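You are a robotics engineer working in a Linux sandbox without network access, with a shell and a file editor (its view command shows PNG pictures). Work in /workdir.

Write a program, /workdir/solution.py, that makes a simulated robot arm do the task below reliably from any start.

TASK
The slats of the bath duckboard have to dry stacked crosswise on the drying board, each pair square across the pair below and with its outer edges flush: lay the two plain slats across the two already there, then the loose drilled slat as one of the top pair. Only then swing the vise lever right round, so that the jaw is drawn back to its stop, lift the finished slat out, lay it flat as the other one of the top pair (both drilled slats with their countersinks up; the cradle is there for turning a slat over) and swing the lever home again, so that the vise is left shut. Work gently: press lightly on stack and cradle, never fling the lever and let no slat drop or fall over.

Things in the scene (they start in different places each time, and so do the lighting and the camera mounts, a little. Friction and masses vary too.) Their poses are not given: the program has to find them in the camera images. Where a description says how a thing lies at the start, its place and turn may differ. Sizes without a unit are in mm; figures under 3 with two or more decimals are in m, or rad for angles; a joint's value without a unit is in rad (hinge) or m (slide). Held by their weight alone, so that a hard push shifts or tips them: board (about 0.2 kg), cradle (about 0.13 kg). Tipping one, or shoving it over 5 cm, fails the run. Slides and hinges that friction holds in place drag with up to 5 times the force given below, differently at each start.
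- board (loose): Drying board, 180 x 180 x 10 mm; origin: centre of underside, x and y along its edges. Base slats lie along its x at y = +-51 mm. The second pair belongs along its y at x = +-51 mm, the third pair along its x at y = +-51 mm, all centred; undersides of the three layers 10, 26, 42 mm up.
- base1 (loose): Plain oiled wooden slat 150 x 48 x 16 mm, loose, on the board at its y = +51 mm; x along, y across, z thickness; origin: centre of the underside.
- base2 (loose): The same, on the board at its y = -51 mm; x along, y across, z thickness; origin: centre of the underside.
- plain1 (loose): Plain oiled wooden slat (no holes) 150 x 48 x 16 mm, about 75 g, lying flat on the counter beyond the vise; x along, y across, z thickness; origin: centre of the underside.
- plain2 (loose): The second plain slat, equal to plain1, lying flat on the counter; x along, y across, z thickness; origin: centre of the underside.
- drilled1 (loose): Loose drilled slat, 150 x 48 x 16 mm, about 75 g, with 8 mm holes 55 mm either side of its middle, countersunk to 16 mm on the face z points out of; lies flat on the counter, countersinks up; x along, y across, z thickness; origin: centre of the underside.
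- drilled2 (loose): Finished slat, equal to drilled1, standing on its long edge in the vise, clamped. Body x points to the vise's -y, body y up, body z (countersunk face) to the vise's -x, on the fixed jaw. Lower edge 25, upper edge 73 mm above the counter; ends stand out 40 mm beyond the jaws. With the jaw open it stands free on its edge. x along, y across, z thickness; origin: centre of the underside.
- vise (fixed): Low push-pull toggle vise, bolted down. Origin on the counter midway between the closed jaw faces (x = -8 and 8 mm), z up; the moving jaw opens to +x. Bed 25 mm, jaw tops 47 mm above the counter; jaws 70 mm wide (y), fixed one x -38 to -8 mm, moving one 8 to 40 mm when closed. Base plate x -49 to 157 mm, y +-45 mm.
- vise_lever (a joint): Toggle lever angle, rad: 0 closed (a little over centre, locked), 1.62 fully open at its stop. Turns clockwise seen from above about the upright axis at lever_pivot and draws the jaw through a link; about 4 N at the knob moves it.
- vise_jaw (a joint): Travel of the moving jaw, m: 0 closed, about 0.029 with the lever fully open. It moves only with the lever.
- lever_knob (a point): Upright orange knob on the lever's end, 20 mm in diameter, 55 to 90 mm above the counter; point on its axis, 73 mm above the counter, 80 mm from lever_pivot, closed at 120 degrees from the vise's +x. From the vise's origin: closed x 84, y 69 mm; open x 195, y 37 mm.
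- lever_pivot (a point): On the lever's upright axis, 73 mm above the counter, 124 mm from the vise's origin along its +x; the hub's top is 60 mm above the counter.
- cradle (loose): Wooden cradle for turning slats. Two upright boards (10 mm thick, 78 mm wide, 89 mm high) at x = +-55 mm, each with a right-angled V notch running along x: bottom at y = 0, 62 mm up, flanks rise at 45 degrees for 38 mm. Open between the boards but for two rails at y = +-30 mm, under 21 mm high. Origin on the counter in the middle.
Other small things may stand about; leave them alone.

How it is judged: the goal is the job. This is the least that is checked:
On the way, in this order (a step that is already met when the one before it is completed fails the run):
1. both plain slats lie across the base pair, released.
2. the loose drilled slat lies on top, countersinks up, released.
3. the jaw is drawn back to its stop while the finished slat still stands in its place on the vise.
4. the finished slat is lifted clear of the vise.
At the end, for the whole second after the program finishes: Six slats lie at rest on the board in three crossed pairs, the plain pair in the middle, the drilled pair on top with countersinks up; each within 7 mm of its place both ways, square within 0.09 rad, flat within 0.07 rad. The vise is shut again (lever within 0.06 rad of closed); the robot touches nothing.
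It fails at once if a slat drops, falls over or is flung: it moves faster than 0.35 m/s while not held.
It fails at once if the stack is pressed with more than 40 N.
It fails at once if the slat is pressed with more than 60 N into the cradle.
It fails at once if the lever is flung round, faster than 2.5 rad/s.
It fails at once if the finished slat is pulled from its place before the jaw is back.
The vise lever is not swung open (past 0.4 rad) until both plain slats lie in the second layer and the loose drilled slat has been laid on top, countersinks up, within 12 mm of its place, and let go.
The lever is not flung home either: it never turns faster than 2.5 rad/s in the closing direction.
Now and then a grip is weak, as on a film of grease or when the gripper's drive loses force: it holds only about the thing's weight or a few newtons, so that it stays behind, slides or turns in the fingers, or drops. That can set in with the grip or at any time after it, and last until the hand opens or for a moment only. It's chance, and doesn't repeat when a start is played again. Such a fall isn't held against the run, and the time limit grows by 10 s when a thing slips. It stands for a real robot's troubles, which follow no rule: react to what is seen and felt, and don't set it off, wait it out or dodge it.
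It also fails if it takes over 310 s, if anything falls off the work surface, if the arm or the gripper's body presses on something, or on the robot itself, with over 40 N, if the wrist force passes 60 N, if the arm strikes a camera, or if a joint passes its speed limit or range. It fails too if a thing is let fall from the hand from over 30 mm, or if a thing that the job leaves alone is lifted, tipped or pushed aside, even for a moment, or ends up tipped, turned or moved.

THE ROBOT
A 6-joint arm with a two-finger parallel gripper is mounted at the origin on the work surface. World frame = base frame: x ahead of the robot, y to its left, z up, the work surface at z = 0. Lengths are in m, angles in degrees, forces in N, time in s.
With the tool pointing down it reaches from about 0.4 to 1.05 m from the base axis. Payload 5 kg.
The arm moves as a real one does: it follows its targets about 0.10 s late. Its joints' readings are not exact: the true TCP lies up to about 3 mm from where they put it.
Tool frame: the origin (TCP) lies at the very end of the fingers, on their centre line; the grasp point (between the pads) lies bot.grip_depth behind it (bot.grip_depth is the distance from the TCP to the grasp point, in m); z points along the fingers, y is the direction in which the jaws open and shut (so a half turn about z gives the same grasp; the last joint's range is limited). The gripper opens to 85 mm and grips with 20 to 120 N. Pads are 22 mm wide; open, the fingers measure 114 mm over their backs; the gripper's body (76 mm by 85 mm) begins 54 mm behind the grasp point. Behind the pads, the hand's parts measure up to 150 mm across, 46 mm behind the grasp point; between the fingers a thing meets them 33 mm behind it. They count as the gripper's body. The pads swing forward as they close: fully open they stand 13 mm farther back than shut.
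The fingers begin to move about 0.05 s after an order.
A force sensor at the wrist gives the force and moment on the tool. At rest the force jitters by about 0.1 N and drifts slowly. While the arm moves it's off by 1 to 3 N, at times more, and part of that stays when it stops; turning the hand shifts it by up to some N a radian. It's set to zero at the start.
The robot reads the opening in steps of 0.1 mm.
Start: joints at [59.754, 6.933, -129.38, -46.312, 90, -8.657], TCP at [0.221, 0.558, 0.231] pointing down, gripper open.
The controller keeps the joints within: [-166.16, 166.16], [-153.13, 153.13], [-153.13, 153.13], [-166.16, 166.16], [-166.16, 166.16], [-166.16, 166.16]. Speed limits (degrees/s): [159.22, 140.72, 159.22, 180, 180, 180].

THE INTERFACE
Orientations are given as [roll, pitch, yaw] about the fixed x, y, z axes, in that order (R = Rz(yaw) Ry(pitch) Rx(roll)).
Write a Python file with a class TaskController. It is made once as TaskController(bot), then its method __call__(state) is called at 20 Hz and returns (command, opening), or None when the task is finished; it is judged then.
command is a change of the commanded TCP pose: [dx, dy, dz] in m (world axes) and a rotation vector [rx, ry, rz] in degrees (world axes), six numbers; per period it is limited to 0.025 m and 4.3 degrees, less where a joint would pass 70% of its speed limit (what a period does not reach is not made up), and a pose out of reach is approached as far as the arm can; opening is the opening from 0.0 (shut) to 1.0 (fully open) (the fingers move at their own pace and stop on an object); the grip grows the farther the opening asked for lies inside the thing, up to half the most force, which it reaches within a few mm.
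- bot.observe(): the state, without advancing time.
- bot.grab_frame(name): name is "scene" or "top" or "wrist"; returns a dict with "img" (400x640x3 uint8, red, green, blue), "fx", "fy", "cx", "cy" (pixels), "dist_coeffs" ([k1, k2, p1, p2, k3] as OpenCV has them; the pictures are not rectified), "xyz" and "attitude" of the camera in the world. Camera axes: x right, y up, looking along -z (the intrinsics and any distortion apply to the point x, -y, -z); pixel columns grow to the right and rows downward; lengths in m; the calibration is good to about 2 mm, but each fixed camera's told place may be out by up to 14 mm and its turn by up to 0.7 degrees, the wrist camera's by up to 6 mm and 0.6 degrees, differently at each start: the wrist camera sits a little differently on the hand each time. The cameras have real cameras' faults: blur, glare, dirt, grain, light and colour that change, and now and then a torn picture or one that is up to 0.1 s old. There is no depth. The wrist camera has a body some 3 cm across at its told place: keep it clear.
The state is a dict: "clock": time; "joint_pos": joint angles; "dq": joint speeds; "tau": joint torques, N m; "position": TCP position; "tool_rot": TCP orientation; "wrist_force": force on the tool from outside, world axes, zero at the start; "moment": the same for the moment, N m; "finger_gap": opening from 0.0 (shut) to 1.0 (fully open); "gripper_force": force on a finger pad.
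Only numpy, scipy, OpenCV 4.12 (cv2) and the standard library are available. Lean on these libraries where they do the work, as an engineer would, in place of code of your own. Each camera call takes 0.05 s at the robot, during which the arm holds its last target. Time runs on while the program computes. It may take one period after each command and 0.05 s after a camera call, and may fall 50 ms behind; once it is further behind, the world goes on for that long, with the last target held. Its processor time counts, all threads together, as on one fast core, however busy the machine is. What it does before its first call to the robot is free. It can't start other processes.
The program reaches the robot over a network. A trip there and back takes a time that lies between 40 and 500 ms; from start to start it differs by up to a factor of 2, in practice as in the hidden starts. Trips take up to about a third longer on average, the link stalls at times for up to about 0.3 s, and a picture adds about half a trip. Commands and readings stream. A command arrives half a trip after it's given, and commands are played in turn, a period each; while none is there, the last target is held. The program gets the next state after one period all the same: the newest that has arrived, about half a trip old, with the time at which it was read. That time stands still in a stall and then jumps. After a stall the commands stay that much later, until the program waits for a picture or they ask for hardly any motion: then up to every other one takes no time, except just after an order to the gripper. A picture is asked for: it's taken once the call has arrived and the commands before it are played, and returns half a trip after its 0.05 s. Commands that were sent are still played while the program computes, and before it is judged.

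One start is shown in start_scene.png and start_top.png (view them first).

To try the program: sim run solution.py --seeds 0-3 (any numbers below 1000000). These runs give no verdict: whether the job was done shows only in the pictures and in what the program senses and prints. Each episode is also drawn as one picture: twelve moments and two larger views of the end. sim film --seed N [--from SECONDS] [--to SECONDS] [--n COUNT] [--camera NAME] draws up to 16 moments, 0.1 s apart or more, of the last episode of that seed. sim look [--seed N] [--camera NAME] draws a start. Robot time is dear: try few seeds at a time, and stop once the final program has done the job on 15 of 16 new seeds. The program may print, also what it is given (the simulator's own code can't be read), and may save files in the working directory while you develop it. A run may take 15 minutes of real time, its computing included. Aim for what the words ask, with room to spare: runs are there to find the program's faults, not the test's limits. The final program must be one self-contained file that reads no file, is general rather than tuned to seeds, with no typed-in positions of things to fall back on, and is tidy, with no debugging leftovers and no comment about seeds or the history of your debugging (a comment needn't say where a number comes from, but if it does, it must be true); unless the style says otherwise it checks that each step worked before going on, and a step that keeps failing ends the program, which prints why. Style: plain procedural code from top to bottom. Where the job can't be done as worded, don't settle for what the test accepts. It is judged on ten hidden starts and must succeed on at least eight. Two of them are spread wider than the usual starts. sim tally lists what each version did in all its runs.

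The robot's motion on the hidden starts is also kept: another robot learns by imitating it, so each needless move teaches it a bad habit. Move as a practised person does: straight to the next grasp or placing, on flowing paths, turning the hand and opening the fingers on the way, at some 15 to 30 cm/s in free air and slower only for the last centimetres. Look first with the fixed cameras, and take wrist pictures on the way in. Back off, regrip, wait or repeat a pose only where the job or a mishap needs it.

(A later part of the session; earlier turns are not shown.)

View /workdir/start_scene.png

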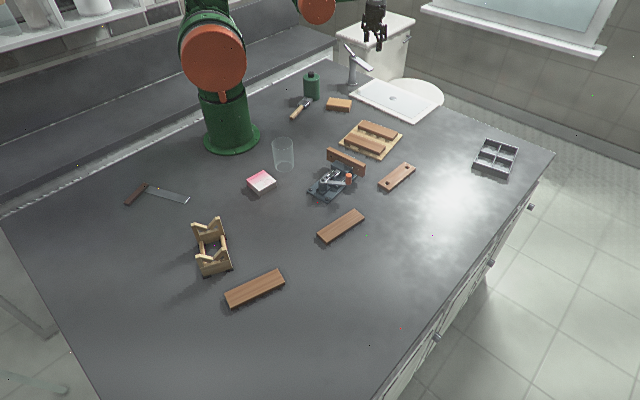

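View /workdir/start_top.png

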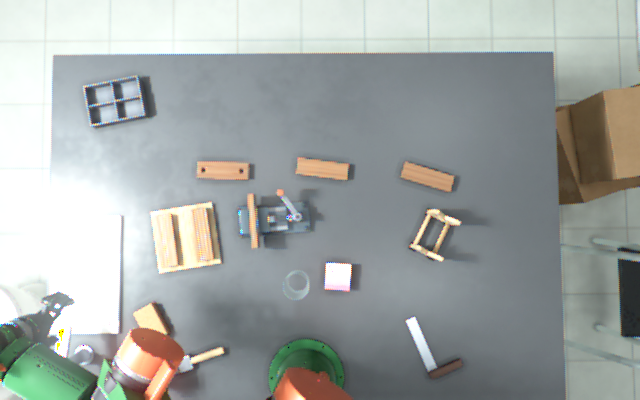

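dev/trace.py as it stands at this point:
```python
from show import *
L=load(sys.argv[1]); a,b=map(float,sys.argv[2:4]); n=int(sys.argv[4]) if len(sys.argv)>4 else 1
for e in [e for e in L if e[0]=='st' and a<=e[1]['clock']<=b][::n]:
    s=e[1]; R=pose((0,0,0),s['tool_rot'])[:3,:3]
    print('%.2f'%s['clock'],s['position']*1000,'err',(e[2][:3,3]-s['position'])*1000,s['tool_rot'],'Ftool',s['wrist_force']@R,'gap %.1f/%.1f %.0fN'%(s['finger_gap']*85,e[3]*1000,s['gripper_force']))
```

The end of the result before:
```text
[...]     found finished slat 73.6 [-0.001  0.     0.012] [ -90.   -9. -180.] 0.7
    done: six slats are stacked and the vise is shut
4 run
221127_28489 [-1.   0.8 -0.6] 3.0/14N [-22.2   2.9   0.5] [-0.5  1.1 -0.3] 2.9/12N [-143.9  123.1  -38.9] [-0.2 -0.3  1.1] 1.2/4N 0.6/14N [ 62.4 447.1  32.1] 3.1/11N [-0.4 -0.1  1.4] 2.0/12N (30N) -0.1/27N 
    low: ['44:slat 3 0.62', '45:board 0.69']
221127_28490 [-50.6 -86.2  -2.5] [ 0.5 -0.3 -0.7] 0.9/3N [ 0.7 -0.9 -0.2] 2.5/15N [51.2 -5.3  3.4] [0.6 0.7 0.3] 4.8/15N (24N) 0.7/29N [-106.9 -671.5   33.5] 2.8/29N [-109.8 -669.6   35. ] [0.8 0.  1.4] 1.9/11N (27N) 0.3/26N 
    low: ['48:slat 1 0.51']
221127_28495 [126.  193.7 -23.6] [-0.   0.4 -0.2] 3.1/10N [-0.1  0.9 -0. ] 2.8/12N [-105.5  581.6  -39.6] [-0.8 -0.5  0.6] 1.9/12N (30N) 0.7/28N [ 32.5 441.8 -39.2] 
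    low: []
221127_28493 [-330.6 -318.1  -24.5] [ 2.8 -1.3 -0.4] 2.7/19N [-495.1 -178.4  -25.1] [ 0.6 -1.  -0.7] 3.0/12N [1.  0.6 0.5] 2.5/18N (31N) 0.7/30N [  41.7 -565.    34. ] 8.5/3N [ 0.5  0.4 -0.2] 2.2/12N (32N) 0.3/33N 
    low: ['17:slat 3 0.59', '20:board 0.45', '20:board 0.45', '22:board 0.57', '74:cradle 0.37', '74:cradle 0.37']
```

```bash
cd /workdir/dev; python3 show.py 221127_28495 | cut -c1-110; cp ../m.png ../m0.png; python3 trace.py 221127_28495 68 72 3; python3 trace.py 221127_28495 6.8 9.5 3; python3 show.py 221127_28493 | cut -c1-150; python3 show.py 221127_28490 | cut -c1-150 | sed -n 14,36p
```

View /workdir/m0.png

```text
0 5.5 [{'slat 3': 1.0}] 33ms mount [-0.2  0.2  5.7] [0.1 0.  0. ] sd [3.3 3.2 1.7] Fmax 2
1 7.8 [{'slat 3': 1.0}] 7ms mount [-0.3 -1.4  4.5] [ 0.2 -0.   0.2] sd [0.9 1.8 0.9] Fmax 1
2 10.3 [{'slat 3': 1.0}] 11ms mount [-0.3 -1.4  4.7] [ 0.2 -0.   0.2] sd [0.9 1.7 0.9] Fmax 1
   10.3 slat 3 off [126.  193.7 -23.6] rot [ -0.4  -0.4 160.9]
3 11.4 [{'slat 3': 1.0}] 7ms mount [-0.3 -1.5  4.7] [ 0.2 -0.   0.2] sd [0.9 1.7 0.9] Fmax 1
4 13.6 [{'slat 3': 1.0}] 7ms mount [-0.4 -1.5  3.7] [ 0.3 -0.1  0.2] sd [0.9 1.4 0.7] Fmax 1
5 16.0 [{'slat 3': 0.97}] 3ms mount [-0.4 -1.5  3.7] [ 0.3 -0.1  0.2] sd [0.9 1.4 0.7] Fmax 10
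6 16.0 [{'board': 0.98}] 27ms mount [-0.4 -1.1  4. ] [0.2 0.1 0.2] sd [0.7 1.3 0.7] Fmax 0
   16.0 descend to z 31.5
   19.4 feel True reached 3.1 mm
7 20.0 [{'slat 3': 0.95, 'board': 0.95}] 11ms mount [-0.5 -1.1  3.9] [0.3 0.1 0.2] sd [0.7 1.1 0.6] Fmax 10
   20.0 slat 3 off [-0.   0.4 -0.2] rot [   0.     0.  -179.9]
8 23.0 [{'slat 2': 1.0}] 24ms mount [-0.6 -1.2  4.1] [0.3 0.1 0.2] sd [0.6 1.1 0.6] Fmax 9
9 25.0 [{'slat 2': 1.0}] 3ms mount [-0.6 -1.   3.9] [0.3 0.1 0.2] sd [0.6 1.  0.5] Fmax 3
10 27.8 [{'slat 2': 0.84}] 3ms mount [-0.6 -1.   3.9] [0.3 0.1 0.2] sd [0.6 1.  0.5] Fmax 9
11 27.8 [{'board': 0.87, 'slat 3': 0.94}] 12ms mount [-0.6 -1.   3.9] [0.3 0.1 0.2] sd [0.5 1.  0.5] Fmax 0
   27.8 descend to z 30.1
   31.2 feel True reached 2.8 mm
12 31.8 [{'slat 2': 1.0, 'board': 0.98, 'slat 3': 1.0}] 15ms mount [-0.7 -0.9  3.8] [0.4 0.1 0.2] sd [0.5 0.9 
   31.8 slat 2 off [-0.1  0.9 -0. ] rot [   0.     0.2 -180. ]
13 35.2 [{'slat 1': 1.0}] 28ms mount [-0.8 -0.9  4. ] [0.4 0.1 0.2] sd [0.5 0.9 0.5] Fmax 11
14 37.3 [{'slat 1': 1.0}] 3ms mount [-0.7 -1.   4. ] [0.4 0.1 0.2] sd [0.5 0.8 0.4] Fmax 2
15 39.7 [{'slat 1': 1.0}] 11ms mount [-0.7 -1.   4. ] [0.4 0.1 0.2] sd [0.5 0.8 0.4] Fmax 2
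   39.7 slat 1 off [-105.5  581.6  -39.6] rot [ -0.9   0.2 -96.5]
16 41.1 [{'slat 1': 1.0}] 4ms mount [-0.7 -1.   4. ] [0.4 0.1 0.2] sd [0.5 0.8 0.4] Fmax 1
17 43.2 [{'slat 1': 1.0}] 7ms mount [-0.7 -1.   3.7] [0.4 0.1 0.2] sd [0.5 0.8 0.4] Fmax 2
18 47.2 [{'slat 1': 0.97}] 3ms mount [-0.7 -1.   3.7] [0.4 0.1 0.2] sd [0.5 0.8 0.4] Fmax 11
19 47.2 [{'board': 0.87, 'slat 2': 0.9, 'slat 3': 0.0}, {'board': 0.87, 'slat 2': 0.9}] 23ms mount [-0.3 -1.  
   47.2 descend to z 48.1
   50.0 feel True reached 1.9 mm
20 50.6 [{'slat 1': 1.0, 'board': 0.9, 'slat 2': 0.83, 'slat 3': 0.0}, {'slat 1': 1.0, 'board': 0.9, 'slat 2':
   50.6 slat 1 off [-0.8 -0.5  0.6] rot [-1.000e-01 -2.000e-01 -1.798e+02]
21 53.5 [{'vise': 0.91}] 33ms mount [-0.2 -1.1  3.7] [0.4 0.1 0.2] sd [0.4 0.6 0.3] Fmax 11
   58.9 feel True reached 0.7 mm
22 59.6 [{'knob': 0.82}] 4ms mount [-0.1 -1.   3.8] [0.4 0.1 0.2] sd [0.4 0.6 0.3] Fmax 30
23 61.9 [{'finished slat': 0.93}] 7ms mount [-0.2 -1.   3.8] [0.4 0.1 0.2] sd [0.3 0.6 0.3] Fmax 28
24 63.9 [{'finished slat': 0.91}] 5ms mount [-0.1 -1.1  3.9] [0.4 0.1 0.2] sd [0.3 0.6 0.3] Fmax 3
25 68.1 [{'finished slat': 1.0}] 7ms mount [-0.1 -1.1  3.9] [0.4 0.1 0.2] sd [0.3 0.6 0.3] Fmax 19
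26 68.1 [{'cradle': 0.9}] 35ms mount [-0.1 -1.   4. ] [0.4 0.2 0.2] sd [0.3 0.5 0.3] Fmax 0
27 68.1 [{'finished slat': 1.0}] 7ms mount [-0.1 -1.   4. ] [0.4 0.2 0.2] sd [0.3 0.5 0.3] Fmax 0
   68.1 finished slat off [ 32.5 441.8 -39.2] rot [ -0.6   0.6 -27.1]
28 70.7 [{'finished slat': 1.0}] 8ms mount [-0.2 -1.   4. ] [0.4 0.1 0.2] sd [0.3 0.5 0.3] Fmax 4
69.16 [ 423.2 -202.7  190.5] err [-1.   0.7 -1.6] [180.   -0.1 -25.6] Ftool [-0.6  3.6  0.2] gap 85.0/85.0 0N
69.32 [ 423.2 -202.7  190.5] err [-6.8  7.6 -8.7] [180.   -0.1 -25.6] Ftool [-0.5  3.6  0.2] gap 85.0/85.0 0N
69.47 [ 423.1 -202.6  190.4] err [-18.3  21.2 -22.7] [180.   -0.1 -25.7] Ftool [-0.4  3.6 -0.5] gap 85.0/65.3 0N
69.61 [ 419.8 -199.   186.2] err [-30.8  36.1 -37.7] [-179.8    0.4  -26.3] Ftool [-0.1  4.  -0.3] gap 85.0/65.3 0N
69.74 [ 410.8 -188.9  174.8] err [-35.9  42.6 -43.3] [-179.2    2.6  -27.6] Ftool [-0.1  3.7 -0.7] gap 78.4/65.3 0N
69.91 [ 396.2 -171.1  157.6] err [-29.8  34.6 -36.2] [-179.     6.7  -30.1] Ftool [-0.4  4.1 -0.3] gap 65.3/65.3 0N
70.07 [ 379.9 -151.8  138.5] err [-16.2  18.6 -20.4] [-179.2   11.1  -32.6] Ftool [-1.1  3.3  1.6] gap 65.3/65.3 0N
70.22 [ 368.6 -138.4  124.8] err [-5.   5.3 -6.8] [-179.7   14.4  -34.2] Ftool [-0.6  3.7  0.9] gap 65.3/65.3 0N
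70.85 [ 363.8 -132.8  118.5] err [ 0.1 -0.6 -1.6] [179.6  15.8 -35.1] Ftool [-0.1  4.1  0.7] gap 65.3/65.2 0N
71.01 [ 363.8 -132.8  118.5] err [ 2.5 -2.2 -8.3] [179.6  15.8 -35.1] Ftool [-0.1  3.9  0.5] gap 65.3/65.2 0N
71.14 [ 363.8 -132.8  118.5] err [  7.3  -5.4 -21.8] [179.6  15.8 -35.1] Ftool [-0.4  4.1  0.3] gap 65.2/65.2 0N
71.31 [ 366.1 -134.3  116.2] err [ 12.   -8.6 -40. ] [179.6  15.5 -35.1] Ftool [-0.1  4.3  0. ] gap 65.2/65.2 0N
71.46 [ 371.7 -138.1  107.5] err [ 13.7  -9.7 -54.7] [179.6  14.7 -35.1] Ftool [0.5 3.3 0.2] gap 65.2/65.2 0N
71.60 [ 378.2 -142.4   91.9] err [ 12.5  -8.9 -58.8] [179.6  13.4 -35.1] Ftool [-0.   4.5  0.7] gap 65.2/65.2 0N
71.76 [ 390.8 -150.5   70.3] err [  3.3  -3.1 -52.1] [179.7   9.6 -35.1] Ftool [ 0.1  3.4 -0.3] gap 65.2/65.2 0N
6.80 [648.9 157.8   8.8] err [ 1.4  0.3 -9. ] [-179.8    0.1   62. ] Ftool [-0.4  0.2 -0.1] gap 76.0/76.0 0N
6.95 [650.4 158.2   4.2] err [-0.  -0.1 -4.6] [-180.   -0.   62.] Ftool [-0.2  0.3  0.1] gap 76.0/38.0 0N
7.06 [651.  158.4   2.9] err [-0.7 -0.3 -3.4] [179.9  -0.1  62. ] Ftool [0.1 0.1 0.1] gap 76.0/38.0 0N
7.06 [651.  158.4   2.9] err [-0.7 -0.3 -3.4] [179.9  -0.1  62. ] Ftool [0.1 0.1 0.1] gap 76.0/38.0 0N
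7.94 [650.9 158.4   0.4] err [-0.6 -0.4 -0.9] [179.9  -0.1  62. ] Ftool [ 0.   0.4 -0.5] gap 47.7/38.0 5N
8.07 [650.9 158.4   0.4] err [-0.6 -0.4 -0.8] [179.9  -0.1  62. ] Ftool [-0.   0.5 -0.6] gap 47.7/38.0 5N
8.24 [650.9 158.4   0.4] err [-0.6 -0.4 -0.9] [179.9  -0.1  62. ] Ftool [-0.   0.4 -0.4] gap 47.7/38.0 5N
8.38 [650.9 158.4   0.4] err [-0.6 -0.4 -0.9] [179.9  -0.1  62. ] Ftool [-0.2  0.6 -0.7] gap 47.7/38.0 5N
8.55 [650.9 158.4   0.4] err [-0.6 -0.4 -0.8] [179.9  -0.1  62. ] Ftool [ 0.1  0.3 -0.7] gap 47.7/38.0 5N
8.70 [650.9 158.4   0.4] err [-0.6 -0.4 -0.6] [179.9  -0.1  62. ] Ftool [ 0.   0.5 -0.6] gap 47.7/38.0 5N
8.84 [650.9 158.4   0.4] err [-0.6 -0.4  4.3] [179.9  -0.1  62. ] Ftool [-0.1  0.5 -0.7] gap 47.7/38.0 5N
9.00 [650.9 158.4   0.4] err [-0.6 -0.4 17.3] [179.9  -0.1  62. ] Ftool [-0.1  0.4 -0.6] gap 47.7/38.0 5N
9.12 [650.6 158.4   0.4] err [-0.2 -0.3 40.4] [-180.   -0.   62.] Ftool [0.1 0.3 0.6] gap 47.7/38.0 5N
9.28 [650.2 158.3   7.6] err [ 0.2 -0.3 59.2] [-179.9    0.    62. ] Ftool [0.4 0.4 0.8] gap 47.7/38.0 3N
9.44 [649.8 158.3  27.2] err [ 0.6 -0.3 59.2] [-179.9    0.    62. ] Ftool [0.  0.6 0.8] gap 38.1/38.0 0N
0 5.7 [{'slat 3': 0.82}] 34ms mount [ 0.1 -0.3 -0.2] [-0.  0.  0.] sd [3.3 3.2 1.8] Fmax 2
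1 8.0 [{'slat 3': 0.74}] 4ms mount [ 1.   4.3 -1.1] [ 0.1 -0.1 -0.1] sd [1.  1.8 1.1] Fmax 1
2 12.2 [{'slat 3': 1.0}] 10ms mount [ 1.3  4.2 -1.1] [ 0.1 -0.1 -0.1] sd [0.9 1.7 1. ] Fmax 10
3 12.2 [{'slat 3': 1.0}] 7ms mount [ 1.3  4.2 -1.1] [ 0.1 -0.1 -0.1] sd [0.9 1.7 1. ] Fmax 0
   12.2 slat 3 off [-330.6 -318.1  -24.5] rot [ 3.8 -0.3  3.5]
4 14.9 [{'slat 3': 0.71}] 8ms mount [-2.4  4.4 -0.4] [-0.4 -0.1 -0. ] sd [0.8 1.5 0.9] Fmax 2
5 17.0 [{'slat 3': 0.59}] 4ms mount [-2.6  3.9 -1. ] [-0.3 -0.1  0. ] sd [0.7 1.3 0.8] Fmax 2
6 20.5 [{'slat 3': 0.84}] 4ms mount [-2.6  3.8 -1.3] [-0.3 -0.2  0.1] sd [0.7 1.3 0.8] Fmax 11
7 20.5 [{'board': 0.45}] 31ms mount [-2.6  3.8 -1.3] [-0.3 -0.2  0.1] sd [0.7 1.3 0.8] Fmax 0
8 20.5 [{'board': 0.45}] 27ms mount [-2.6  3.8 -1.3] [-0.3 -0.2  0.1] sd [0.7 1.3 0.8] Fmax 0
9 21.8 [{'slat 3': 0.92}] 3ms mount [-2.6  3.8 -1.3] [-0.3 -0.2  0.1] sd [0.7 1.3 0.8] Fmax 1
10 21.8 [{'board': 0.57}] 31ms mount [-2.7  3.8 -1.3] [-0.3 -0.2  0.1] sd [0.6 1.3 0.7] Fmax 0
   21.8 descend to z 36.1
   24.9 feel True reached 2.7 mm
11 25.5 [{'slat 3': 0.93, 'board': 0.9}] 11ms mount [-2.4  3.7 -1. ] [-0.4 -0.2  0. ] sd [0.6 1.1 0.6] Fmax 19
   25.5 slat 3 off [ 2.8 -1.3 -0.4] rot [-0.1  0.3  0.6]
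12 29.3 [{'slat 2': 1.0}] 23ms mount [-2.6  3.7 -0.8] [-0.4 -0.2  0. ] sd [0.6 1.1 0.6] Fmax 2
13 31.2 [{'slat 2': 0.97}] 3ms mount [-2.8  3.5 -1.4] [-0.3 -0.2  0.1] sd [0.5 1.  0.5] Fmax 1
14 36.0 [{'slat 2': 1.0}] 7ms mount [-2.8  3.5 -1.4] [-0.3 -0.2  0. ] sd [0.5 1.  0.5] Fmax 8
15 36.0 [{'slat 2': 0.93}] 4ms mount [-2.8  3.5 -1.4] [-0.3 -0.2  0.1] sd [0.5 1.  0.5] Fmax 0
   36.0 slat 2 off [-495.1 -178.4  -25.1] rot [ 4.8 -0.1 24.3]
16 38.7 [{'slat 2': 1.0}] 8ms mount [-3.1  3.5 -1.4] [-0.4 -0.2 -0.1] sd [0.5 0.9 0.5] Fmax 2
17 40.6 [{'slat 2': 0.74}] 4ms mount [-3.4  3.5 -2. ] [-0.3 -0.2 -0.1] sd [0.4 0.9 0.5] Fmax 3
18 44.0 [{'slat 2': 1.0}] 7ms mount [-3.4  3.4 -2. ] [-0.3 -0.2 -0.1] sd [0.4 0.9 0.5] Fmax 10
19 44.0 [{'board': 0.9, 'slat 3': 0.9}] 12ms mount [-4.6  3.5 -2.1] [-0.2 -0.2 -0.1] sd [0.4 0.7 0.4] Fmax 0
   44.0 descend to z 32.4
   47.2 feel True reached 3.0 mm
20 47.7 [{'slat 2': 0.97, 'board': 0.9, 'slat 3': 0.94}] 15ms mount [-4.8  3.5 -2.2] [-0.2 -0.2 -0.2] sd [0.4 0.6 0.4] Fmax 12
   47.7 slat 2 off [ 0.6 -1.  -0.7] rot [ 0.  -0.1 -0.1]
21 49.7 [{'slat 1': 1.0}] 28ms mount [-4.8  3.5 -2. ] [-0.2 -0.2 -0.2] sd [0.4 0.6 0.4] Fmax 2
22 51.6 [{'slat 1': 1.0}] 7ms mount [-4.8  3.5 -2. ] [-0.2 -0.2 -0.1] sd [0.4 0.6 0.4] Fmax 2
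23 54.1 [{'slat 1': 0.97}] 7ms mount [-4.8  3.4 -2.1] [-0.2 -0.2 -0.1] sd [0.4 0.6 0.4] Fmax 12
24 54.1 [{'board': 0.93, 'slat 2': 0.88, 'slat 3': 0.0}, {'board': 0.93, 'slat 2': 0.88}] 19ms mount [-4.8  3.5 -2.1] [-0.2 -0.2 -0.1] sd [0.3 0.5 0.4
   54.1 descend to z 46.1
   57.2 feel True reached 2.5 mm
25 57.7 [{'slat 1': 1.0, 'board': 0.97, 'slat 2': 1.0, 'slat 3': 0.0}, {'slat 1': 1.0, 'board': 0.97, 'slat 2': 1.0}] 35ms mount [-4.9  3.4 -2.1] [-0.
   57.7 slat 1 off [1.  0.6 0.5] rot [ 1.0e-01 -3.0e-01  1.8e+02]
26 60.7 [{'vise': 0.91}] 27ms mount [-4.8  3.4 -2.1] [-0.2 -0.2 -0.1] sd [0.3 0.5 0.4] Fmax 3
   66.1 feel True reached 0.7 mm
27 66.6 [{'knob': 0.91}] 7ms mount [-4.8  3.5 -2.1] [-0.2 -0.2 -0.1] sd [0.3 0.5 0.4] Fmax 31
28 68.9 [{'finished slat': 0.96}] 8ms mount [-4.8  3.5 -2. ] [-0.2 -0.2 -0.1] sd [0.3 0.5 0.3] Fmax 4
29 70.8 [{'finished slat': 0.88}] 3ms mount [-4.8  3.4 -1.9] [-0.2 -0.2 -0.1] sd [0.3 0.5 0.3] Fmax 2
30 73.6 [{'finished slat': 1.0}] 3ms mount [-4.8  3.4 -2. ] [-0.2 -0.2 -0.1] sd [0.3 0.5 0.3] Fmax 12
31 73.6 [{'finished slat': 0.7}] 3ms mount [-4.8  3.4 -2. ] [-0.2 -0.2 -0.1] sd [0.3 0.5 0.3] Fmax 0
32 73.6 [{'cradle': 0.37}] 31ms mount [-4.8  3.4 -2. ] [-0.2 -0.2 -0.1] sd [0.3 0.5 0.3] Fmax 0
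33 73.6 [{'cradle': 0.37}] 31ms mount [-4.8  3.4 -2. ] [-0.2 -0.2 -0.1] sd [0.3 0.5 0.3] Fmax 0
34 75.2 [{'finished slat': 0.92}] 8ms mount [-4.8  3.4 -2. ] [-0.2 -0.2 -0.2] sd [0.3 0.5 0.3] Fmax 1
35 75.2 [{'cradle': 0.91}] 35ms mount [-4.7  3.4 -1.9] [-0.2 -0.2 -0.2] sd [0.3 0.5 0.3] Fmax 0
   75.2 descend to z 100.9
   80.6 feel True reached 8.5 mm
   80.7 finished slat off [  41.7 -565.    34. ] rot [ 45.    0.2 131.4]
36 83.4 [{'finished slat': 1.0}] 6ms mount [-4.6  3.5 -1.9] [-0.2 -0.2 -0.2] sd [0.3 0.5 0.3] Fmax 3
37 85.3 [{'finished slat': 1.0}] 3ms mount [-4.7  3.5 -2.1] [-0.2 -0.2 -0.2] sd [0.3 0.5 0.3] Fmax 3
38 88.7 [{'finished slat': 0.97}] 4ms mount [-4.7  3.4 -2.1] [-0.2 -0.2 -0.2] sd [0.3 0.5 0.3] Fmax 6
39 88.7 [{'board': 0.82, 'slat 1': 0.78, 'slat 2': 0.81, 'slat 3': 0.0}, {'board': 0.82, 'slat 1': 0.78, 'slat 2': 0.81}] 31ms mount [-4.7  3.5 -2.1] 
   88.7 descend to z 46.2
   91.7 feel True reached 2.2 mm
40 92.3 [{'finished slat': 0.97, 'board': 0.97, 'slat 1': 0.91, 'slat 2': 1.0, 'slat 3': 0.0}, {'finished slat': 0.97, 'board': 0.97, 'slat 1': 0.91, 
   92.3 finished slat off [ 0.5  0.4 -0.2] rot [  -0.    -0.2 -179.9]
41 95.2 [{'knob': 0.97}] 3ms mount [-4.7  3.4 -2.1] [-0.2 -0.2 -0.2] sd [0.3 0.5 0.3] Fmax 3
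   100.2 feel True reached 0.3 mm
42 100.8 [{'knob': 0.91}] 7ms mount [-4.7  3.4 -2.1] [-0.2 -0.2 -0.2] sd [0.3 0.4 0.3] Fmax 33
10 21.9 [{'slat 3': 1.0, 'board': 0.95}] 7ms mount [ 1.7 -1.1 -0.8] [-0.2  0.1  0. ] sd [0.5 0.9 0.5] Fmax 3
   21.9 slat 3 off [ 0.5 -0.3 -0.7] rot [0.1 0.  0.2]
11 25.6 [{'slat 2': 1.0}] 27ms mount [ 1.6 -1.1 -0.7] [-0.2  0.1  0. ] sd [0.5 0.9 0.5] Fmax 3
12 27.5 [{'slat 2': 1.0}] 6ms mount [ 1.6 -1.1 -1. ] [-0.1  0.1  0. ] sd [0.4 0.9 0.5] Fmax 1
13 31.4 [{'slat 2': 0.9}] 7ms mount [ 1.6 -1.1 -1. ] [-0.1  0.1  0. ] sd [0.4 0.9 0.5] Fmax 10
14 31.4 [{'board': 0.88, 'slat 3': 0.78}] 12ms mount [ 1.6 -1.  -1. ] [-0.1  0.1 -0. ] sd [0.4 0.9 0.5] Fmax 0
   31.4 descend to z 29.4
   34.5 feel True reached 2.5 mm
15 35.1 [{'slat 2': 1.0, 'board': 0.98, 'slat 3': 0.98}] 15ms mount [ 1.6 -1.  -1.1] [-0.1  0.1 -0.1] sd [0.4 0.8 0.4] Fmax 15
   35.1 slat 2 off [ 0.7 -0.9 -0.2] rot [ 0.1 -0.2  0.1]
16 37.0 [{'slat 1': 1.0}] 7ms mount [ 1.6 -1.  -1. ] [-0.1  0.1 -0.1] sd [0.4 0.8 0.4] Fmax 2
17 39.0 [{'slat 1': 1.0}] 3ms mount [ 1.6 -1.  -1. ] [-0.1  0.1 -0.1] sd [0.4 0.8 0.4] Fmax 1
18 43.8 [{'slat 1': 0.77}] 11ms mount [ 1.6 -1.  -1. ] [-0.1  0.1 -0.1] sd [0.4 0.8 0.4] Fmax 10
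19 43.8 [{'board': 0.79}] 11ms mount [ 1.6 -1.  -1.1] [-0.1  0.1 -0.1] sd [0.3 0.7 0.4] Fmax 0
20 43.8 [{'slat 1': 0.78}] 7ms mount [ 1.6 -1.  -1.1] [-0.1  0.1 -0.1] sd [0.3 0.7 0.4] Fmax 0
21 43.8 [{'slat 2': 0.9}] 4ms mount [ 1.6 -1.  -1. ] [-0.1  0.1 -0.1] sd [0.3 0.7 0.4] Fmax 0
22 43.8 [{'slat 3': 0.85}] 8ms mount [ 1.6 -1.  -1. ] [-0.1  0.1 -0.1] sd [0.3 0.7 0.4] Fmax 0
   43.8 slat 1 off [51.2 -5.3  3.4] rot [-3.  -2.6  1. ]
23 46.2 [{'slat 1': 1.0}] 3ms mount [ 1.5 -1.  -1.1] [-0.1  0.1 -0.1] sd [0.3 0.7 0.4] Fmax 2
24 48.2 [{'slat 1': 0.51}] 3ms mount [ 1.5 -1.  -1.1] [-0.1  0.1 -0.1] sd [0.3 0.7 0.4] Fmax 2
25 49.7 [{'slat 1': 0.93}] 7ms mount [ 1.5 -1.1 -1.1] [-0.1  0.1 -0.1] sd [0.3 0.7 0.4] Fmax 11
26 49.7 [{'board': 0.92, 'slat 2': 0.96, 'slat 3': 0.0}, {'board': 0.92, 'slat 2': 0.96}] 24ms mount [ 1.5 -1.  -1.2] [-0.1  0.1 -0.1] sd [0.3 0.7 0.4
   49.7 descend to z 51.1
```

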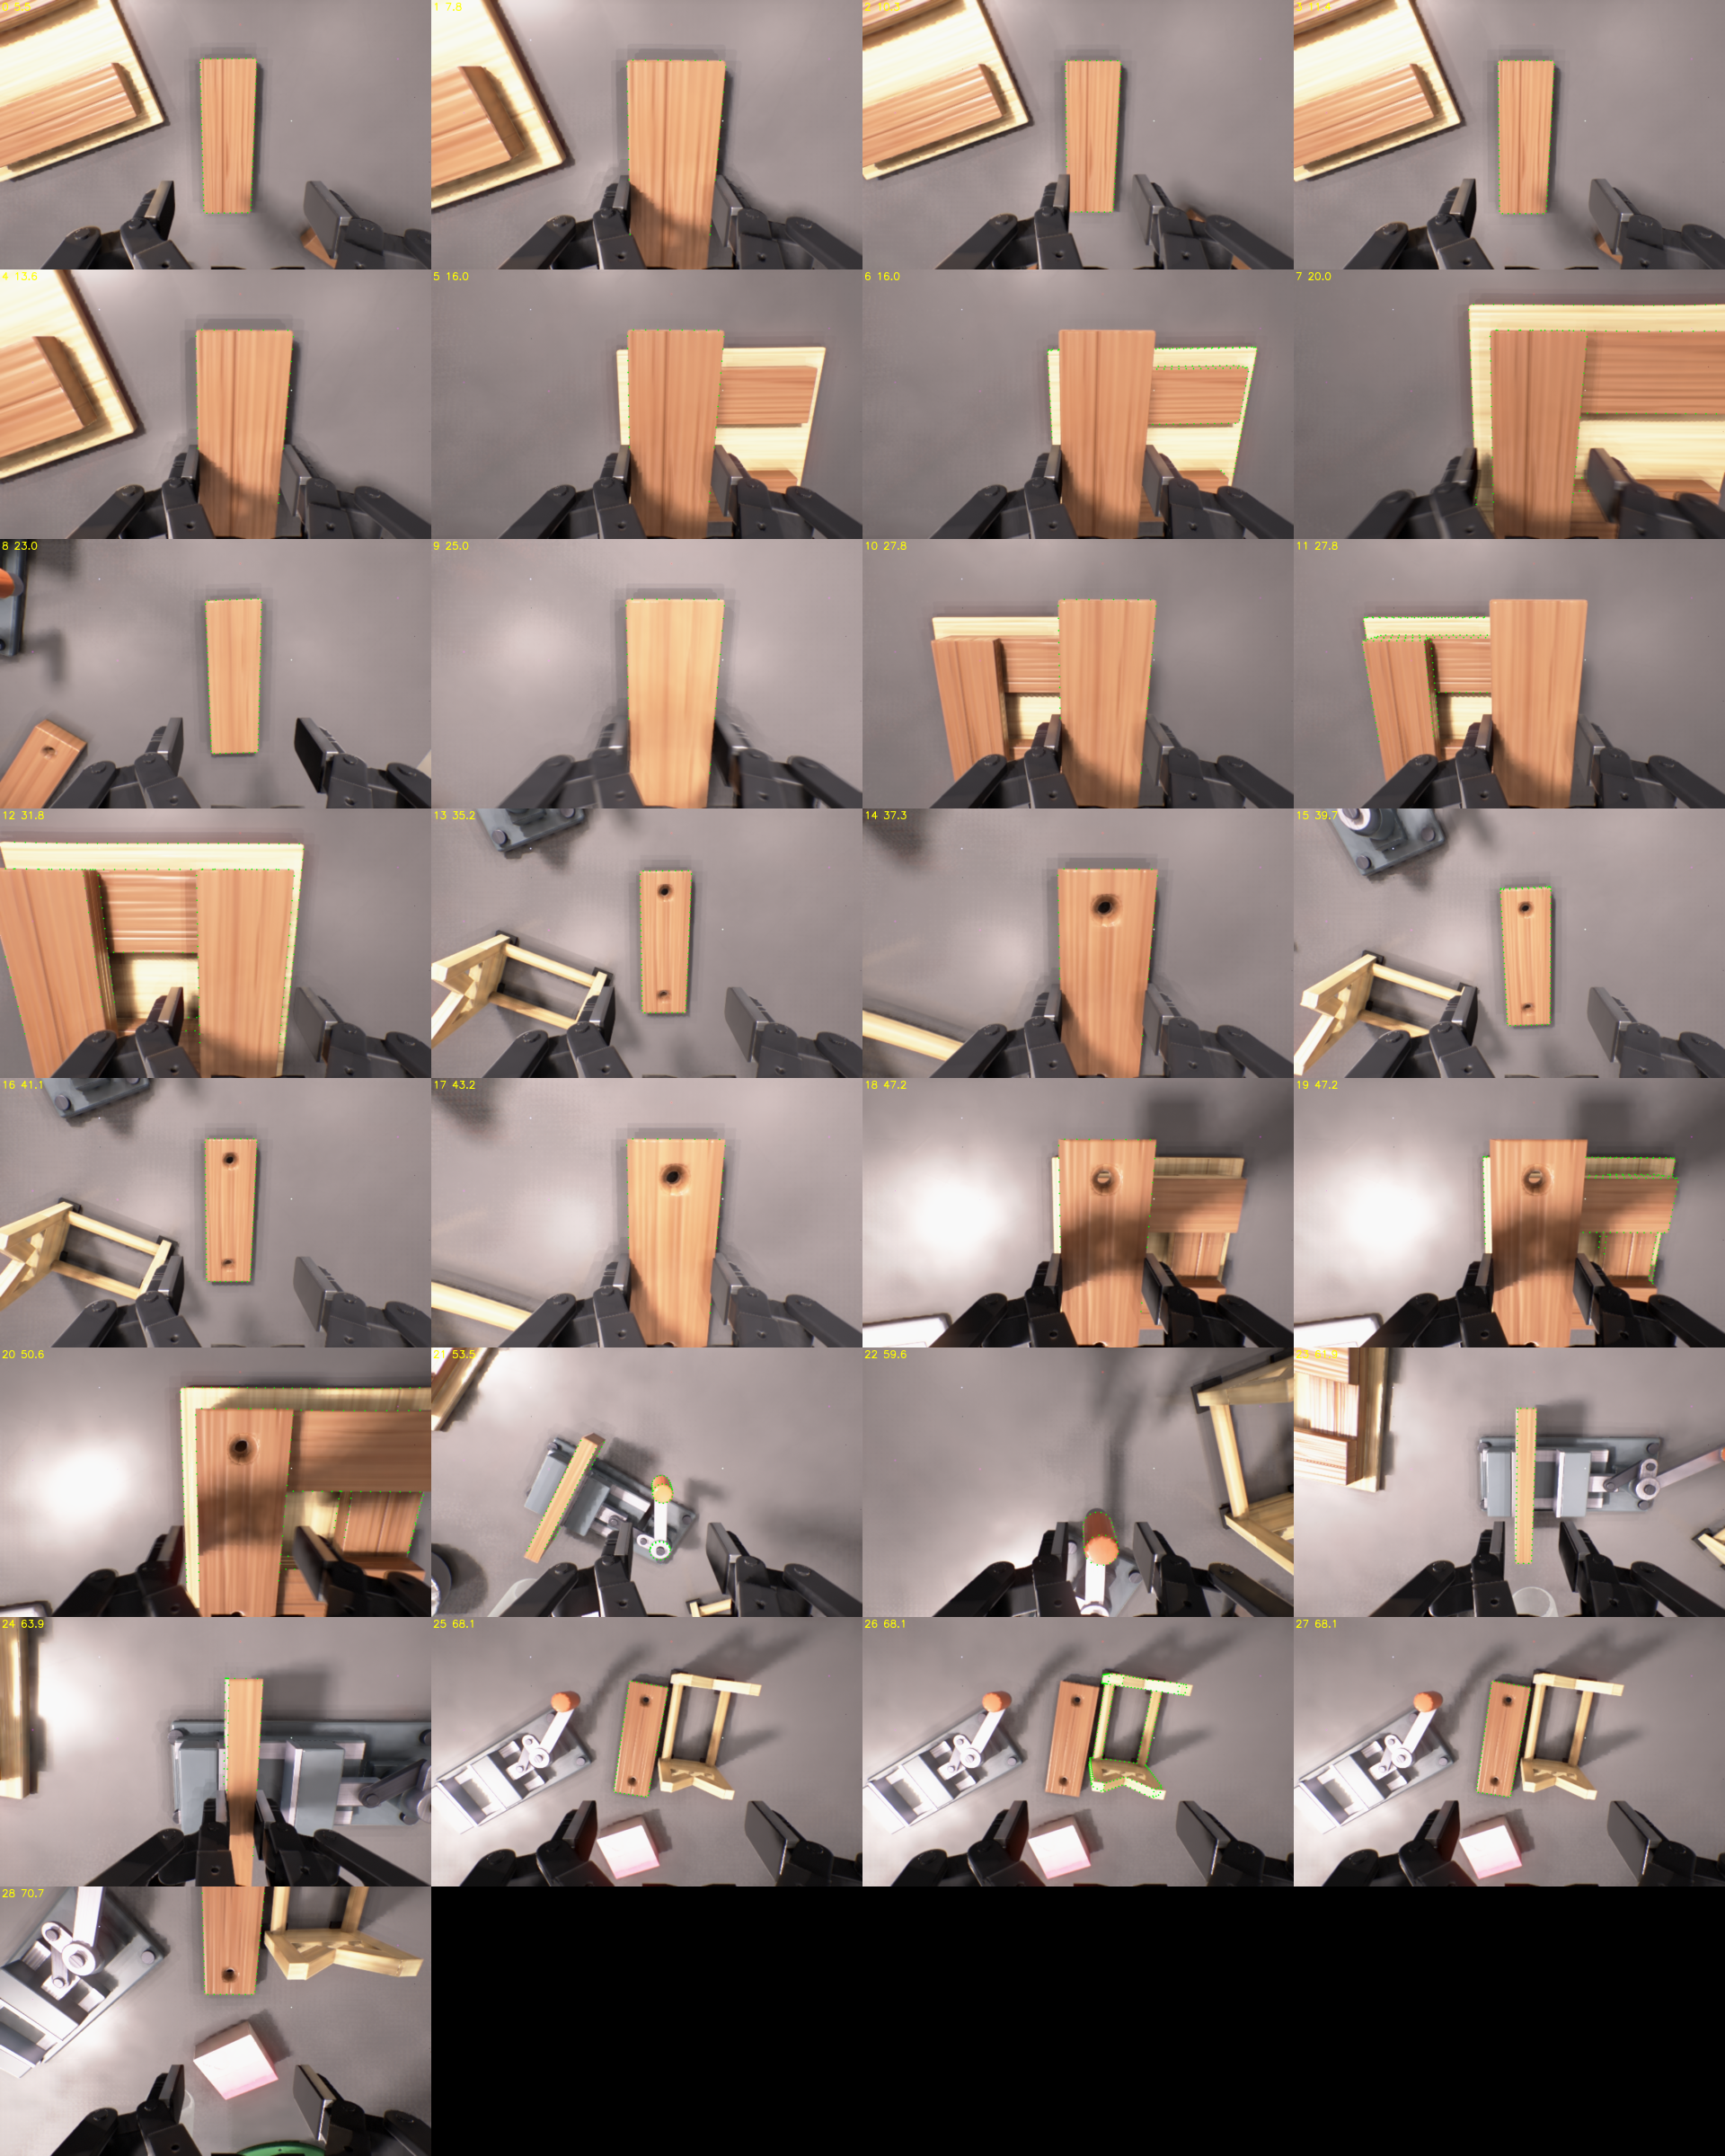

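```bash
cd /workdir/dev; python3 show.py 221127_28493 5 7 10 30 31 35 >/dev/null; python3 trace.py 221127_28493 70.7 74 3;  python3 trace.py 221127_28489 39 44 3
```

View /workdir/m.png

```text
70.89 [545.9  18.3  55.7] err [-0.7 -0.2 -1. ] [-180.     0.1   -5.4] Ftool [ -2.9   1.9 -11.9] gap 14.6/6.0 60N
71.03 [545.9  18.3  55.7] err [-0.7 -0.2  2.6] [-180.     0.1   -5.4] Ftool [-0.3  1.3 -4.7] gap 14.6/6.0 59N
71.19 [545.6  18.3  55.2] err [-1.  -2.3 13.1] [-180.     0.2   -5.4] Ftool [ 1.   1.6 -1.4] gap 15.5/6.0 17N
71.34 [545.1  18.4  56.3] err [ -3.9 -13.   27.5] [-179.9    0.4   -5.4] Ftool [0.7 1.6 1.2] gap 15.5/6.0 16N
71.48 [544.6  17.6  64.8] err [-10.1 -33.1  37.4] [-179.7    0.4   -5.6] Ftool [ 1.3 -1.9  1.4] gap 15.5/6.0 16N
71.63 [542.5   9.4  81.3] err [-17.9 -56.   38.1] [-178.6    0.2   -6.6] Ftool [ 0.3 -1.8  0.8] gap 15.5/6.0 16N
71.79 [536.4 -10.9 101.3] err [-23.8 -73.3  30.1] [-176.1    0.1   -9. ] Ftool [ 1.  -2.3  0.9] gap 15.5/6.0 16N
71.94 [527.4 -40.9 120.3] err [-27.3 -82.1  19.3] [-172.4   -0.1  -12.6] Ftool [ 1.  -2.3  2.1] gap 15.5/6.0 16N
72.08 [516.6 -76.8 133.9] err [-29.  -85.7  11.2] [-168.1   -0.3  -16.8] Ftool [0.4 0.2 0.9] gap 15.5/6.0 16N
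72.24 [ 503.  -118.4  142.7] err [-28.1 -83.9   6.2] [-163.1   -0.2  -21.8] Ftool [-0.5 -1.5  1.5] gap 15.5/6.0 16N
72.39 [ 489.9 -157.7  147.9] err [-27.7 -84.4   4.7] [-158.2   -0.2  -26.6] Ftool [ 0.9 -1.3  1. ] gap 15.5/6.0 16N
72.54 [ 475.8 -196.4  150.4] err [-26.1 -84.8   5.9] [-153.3    0.   -31.4] Ftool [ 0.2 -0.6  1.2] gap 15.5/6.0 16N
72.69 [ 463.2 -236.3  154. ] err [-23.6 -76.5   5.2] [-148.3    0.   -36.2] Ftool [-0.4 -2.   0.6] gap 15.5/6.0 16N
72.83 [ 451.7 -273.9  158.5] err [-18.6 -59.5   2.7] [-143.8   -0.1  -40.6] Ftool [ 0.8  0.8 -0.4] gap 15.5/6.0 16N
72.99 [ 440.3 -309.8  161.8] err [-10.3 -33.4   0.2] [-139.5   -0.2  -44.9] Ftool [ 1.1  0.2 -0.5] gap 15.5/6.0 16N
73.13 [ 433.3 -331.   163.2] err [ -3.8 -13.5  -1. ] [-136.9   -0.1  -47.4] Ftool [-0.  -0.  -0.2] gap 15.5/6.0 16N
73.28 [ 430.1 -342.1  163.4] err [-0.5 -2.5 -1.1] [-135.4   -0.1  -48.7] Ftool [ 0.3 -0.1  0.7] gap 15.5/6.0 16N
39.18 [678.8 180.3  94.4] err [ 0.4 -0.5 -1.1] [180.    0.   80.5] Ftool [ 0.   0.2 -0.1] gap 65.5/65.5 0N
39.33 [678.9 180.4  94.7] err [ 0.2 -0.6 -8.6] [180.   -0.   80.5] Ftool [ 0.4 -0.2 -0.1] gap 65.5/65.5 0N
39.48 [679.3 180.5  94.9] err [ -0.4  -0.6 -23.6] [179.9  -0.   80.5] Ftool [-0.1 -0.  -0.1] gap 65.4/65.5 0N
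39.63 [680.4 180.6  92.6] err [ -1.8  -0.7 -41.8] [179.7  -0.1  80.5] Ftool [-0.1  0.3 -0.9] gap 65.4/65.5 0N
39.79 [679.7 180.3  78.7] err [ -1.3  -0.4 -48.4] [179.8  -0.1  80.5] Ftool [ 0.6  0.2 -0.8] gap 65.4/65.5 0N
39.93 [678.7 180.1  59.3] err [ -0.4  -0.3 -44.5] [180.   -0.1  80.5] Ftool [ 0.1 -0.2 -0.9] gap 65.4/65.5 0N
40.08 [677.5 180.   35.8] err [  0.9  -0.1 -29.7] [-179.9    0.    80.5] Ftool [ 0.2 -0.1 -0.1] gap 65.4/65.5 0N
40.22 [676.5 179.9  18.1] err [  1.9   0.  -16. ] [-179.7    0.    80.5] Ftool [-0.3 -0.6  1. ] gap 65.4/65.5 0N
40.38 [677.2 180.    6.7] err [ 1.2 -0.1 -6.2] [-179.8   -0.    80.5] Ftool [-0.4 -0.6  0.2] gap 65.4/65.5 0N
40.54 [679.  180.2   4.7] err [-0.6 -0.4 -4.3] [179.9  -0.1  80.5] Ftool [ 0.4  0.1 -0. ] gap 65.4/38.0 0N
40.68 [679.3 180.3   3.1] err [-0.9 -0.4 -2.6] [179.8  -0.1  80.5] Ftool [ 0.1 -0.1 -0.2] gap 65.4/38.0 0N
41.21 [679.2 180.3   1.8] err [-0.8 -0.4 -0.4] [179.8  -0.1  80.4] Ftool [ 0.2  0.1 -1.4] gap 46.2/38.0 62N
41.35 [679.2 180.3   1.7] err [-0.8 -0.4  5.2] [179.8  -0.1  80.4] Ftool [ 0.1 -0.1 -7.9] gap 46.2/38.0 62N
41.51 [679.2 180.3   1.7] err [-0.9 -0.3 17.9] [179.8  -0.1  80.4] Ftool [ 0.8  1.5 -6.5] gap 46.2/38.0 62N
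41.65 [678.9 180.2   3.2] err [-2.2  2.1 34.2] [180.   -0.1  80.4] Ftool [0.3 0.3 0.8] gap 46.2/38.0 61N
41.81 [678.1 180.1  12.5] err [-6.2  9.1 43.4] [-179.9   -0.    80.4] Ftool [0.4 0.2 1.3] gap 46.2/38.0 61N
41.96 [678.1 180.5  30.9] err [-14.1  20.3  38.8] [179.9  -0.1  79.5] Ftool [-0.1  0.7  0.5] gap 47.7/38.0 5N
42.10 [676.1 185.   51.1] err [-22.5  30.8  26.3] [179.7  -0.2  76.6] Ftool [-0.7  0.8  0.7] gap 41.3/38.0 0N
42.25 [670.2 194.7  69.1] err [-23.9  31.7  11.5] [179.6  -0.3  70.7] Ftool [ 0.1 -0.2 -1.6] gap 38.0/38.0 0N
42.41 [660.3 209.7  80.7] err [-16.9  20.9   1. ] [179.6  -0.4  61.6] Ftool [ 0.3 -0.9  0.1] gap 38.0/38.0 0N
42.55 [650.9 222.7  84.6] err [-7.5  7.9 -2.4] [179.7  -0.4  54.3] Ftool [ 0.1 -0.9  0.1] gap 38.0/66.0 0N
42.71 [645.3 230.3  85.7] err [-1.9  0.2  0.5] [179.8  -0.3  49.8] Ftool [-0.5  0.7 -0.1] gap 38.0/66.0 0N
42.86 [644.4 231.2  85.4] err [-1.1 -0.6  5.6] [179.8  -0.3  49. ] Ftool [-0.   0.4 -0.3] gap 56.0/66.0 0N
43.01 [643.3 230.9  84.3] err [ 0.1 -0.3 11.5] [179.9  -0.   49. ] Ftool [-0.1  0.2  0.1] gap 66.0/66.0 0N
43.14 [643.4 230.8  88. ] err [ 0.  -0.3 11.3] [179.9   0.   49. ] Ftool [0.3 0.6 0.2] gap 66.0/66.0 0N
43.31 [644.  230.9  95.5] err [-0.6 -0.4  4. ] [179.8  -0.1  49. ] Ftool [-0.6  0.4 -0.5] gap 66.0/66.0 0N
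43.82 [643.6 230.8 100. ] err [ 0.2 -0.8  0.6] [179.9  -0.1  49. ] Ftool [0.1 0.1 0.4] gap 66.0/66.0 0N
43.97 [643.6 230.8  99.8] err [ 3.  -4.7  8.5] [179.9  -0.   49. ] Ftool [0.2 0.4 0.1] gap 66.0/66.0 0N
```

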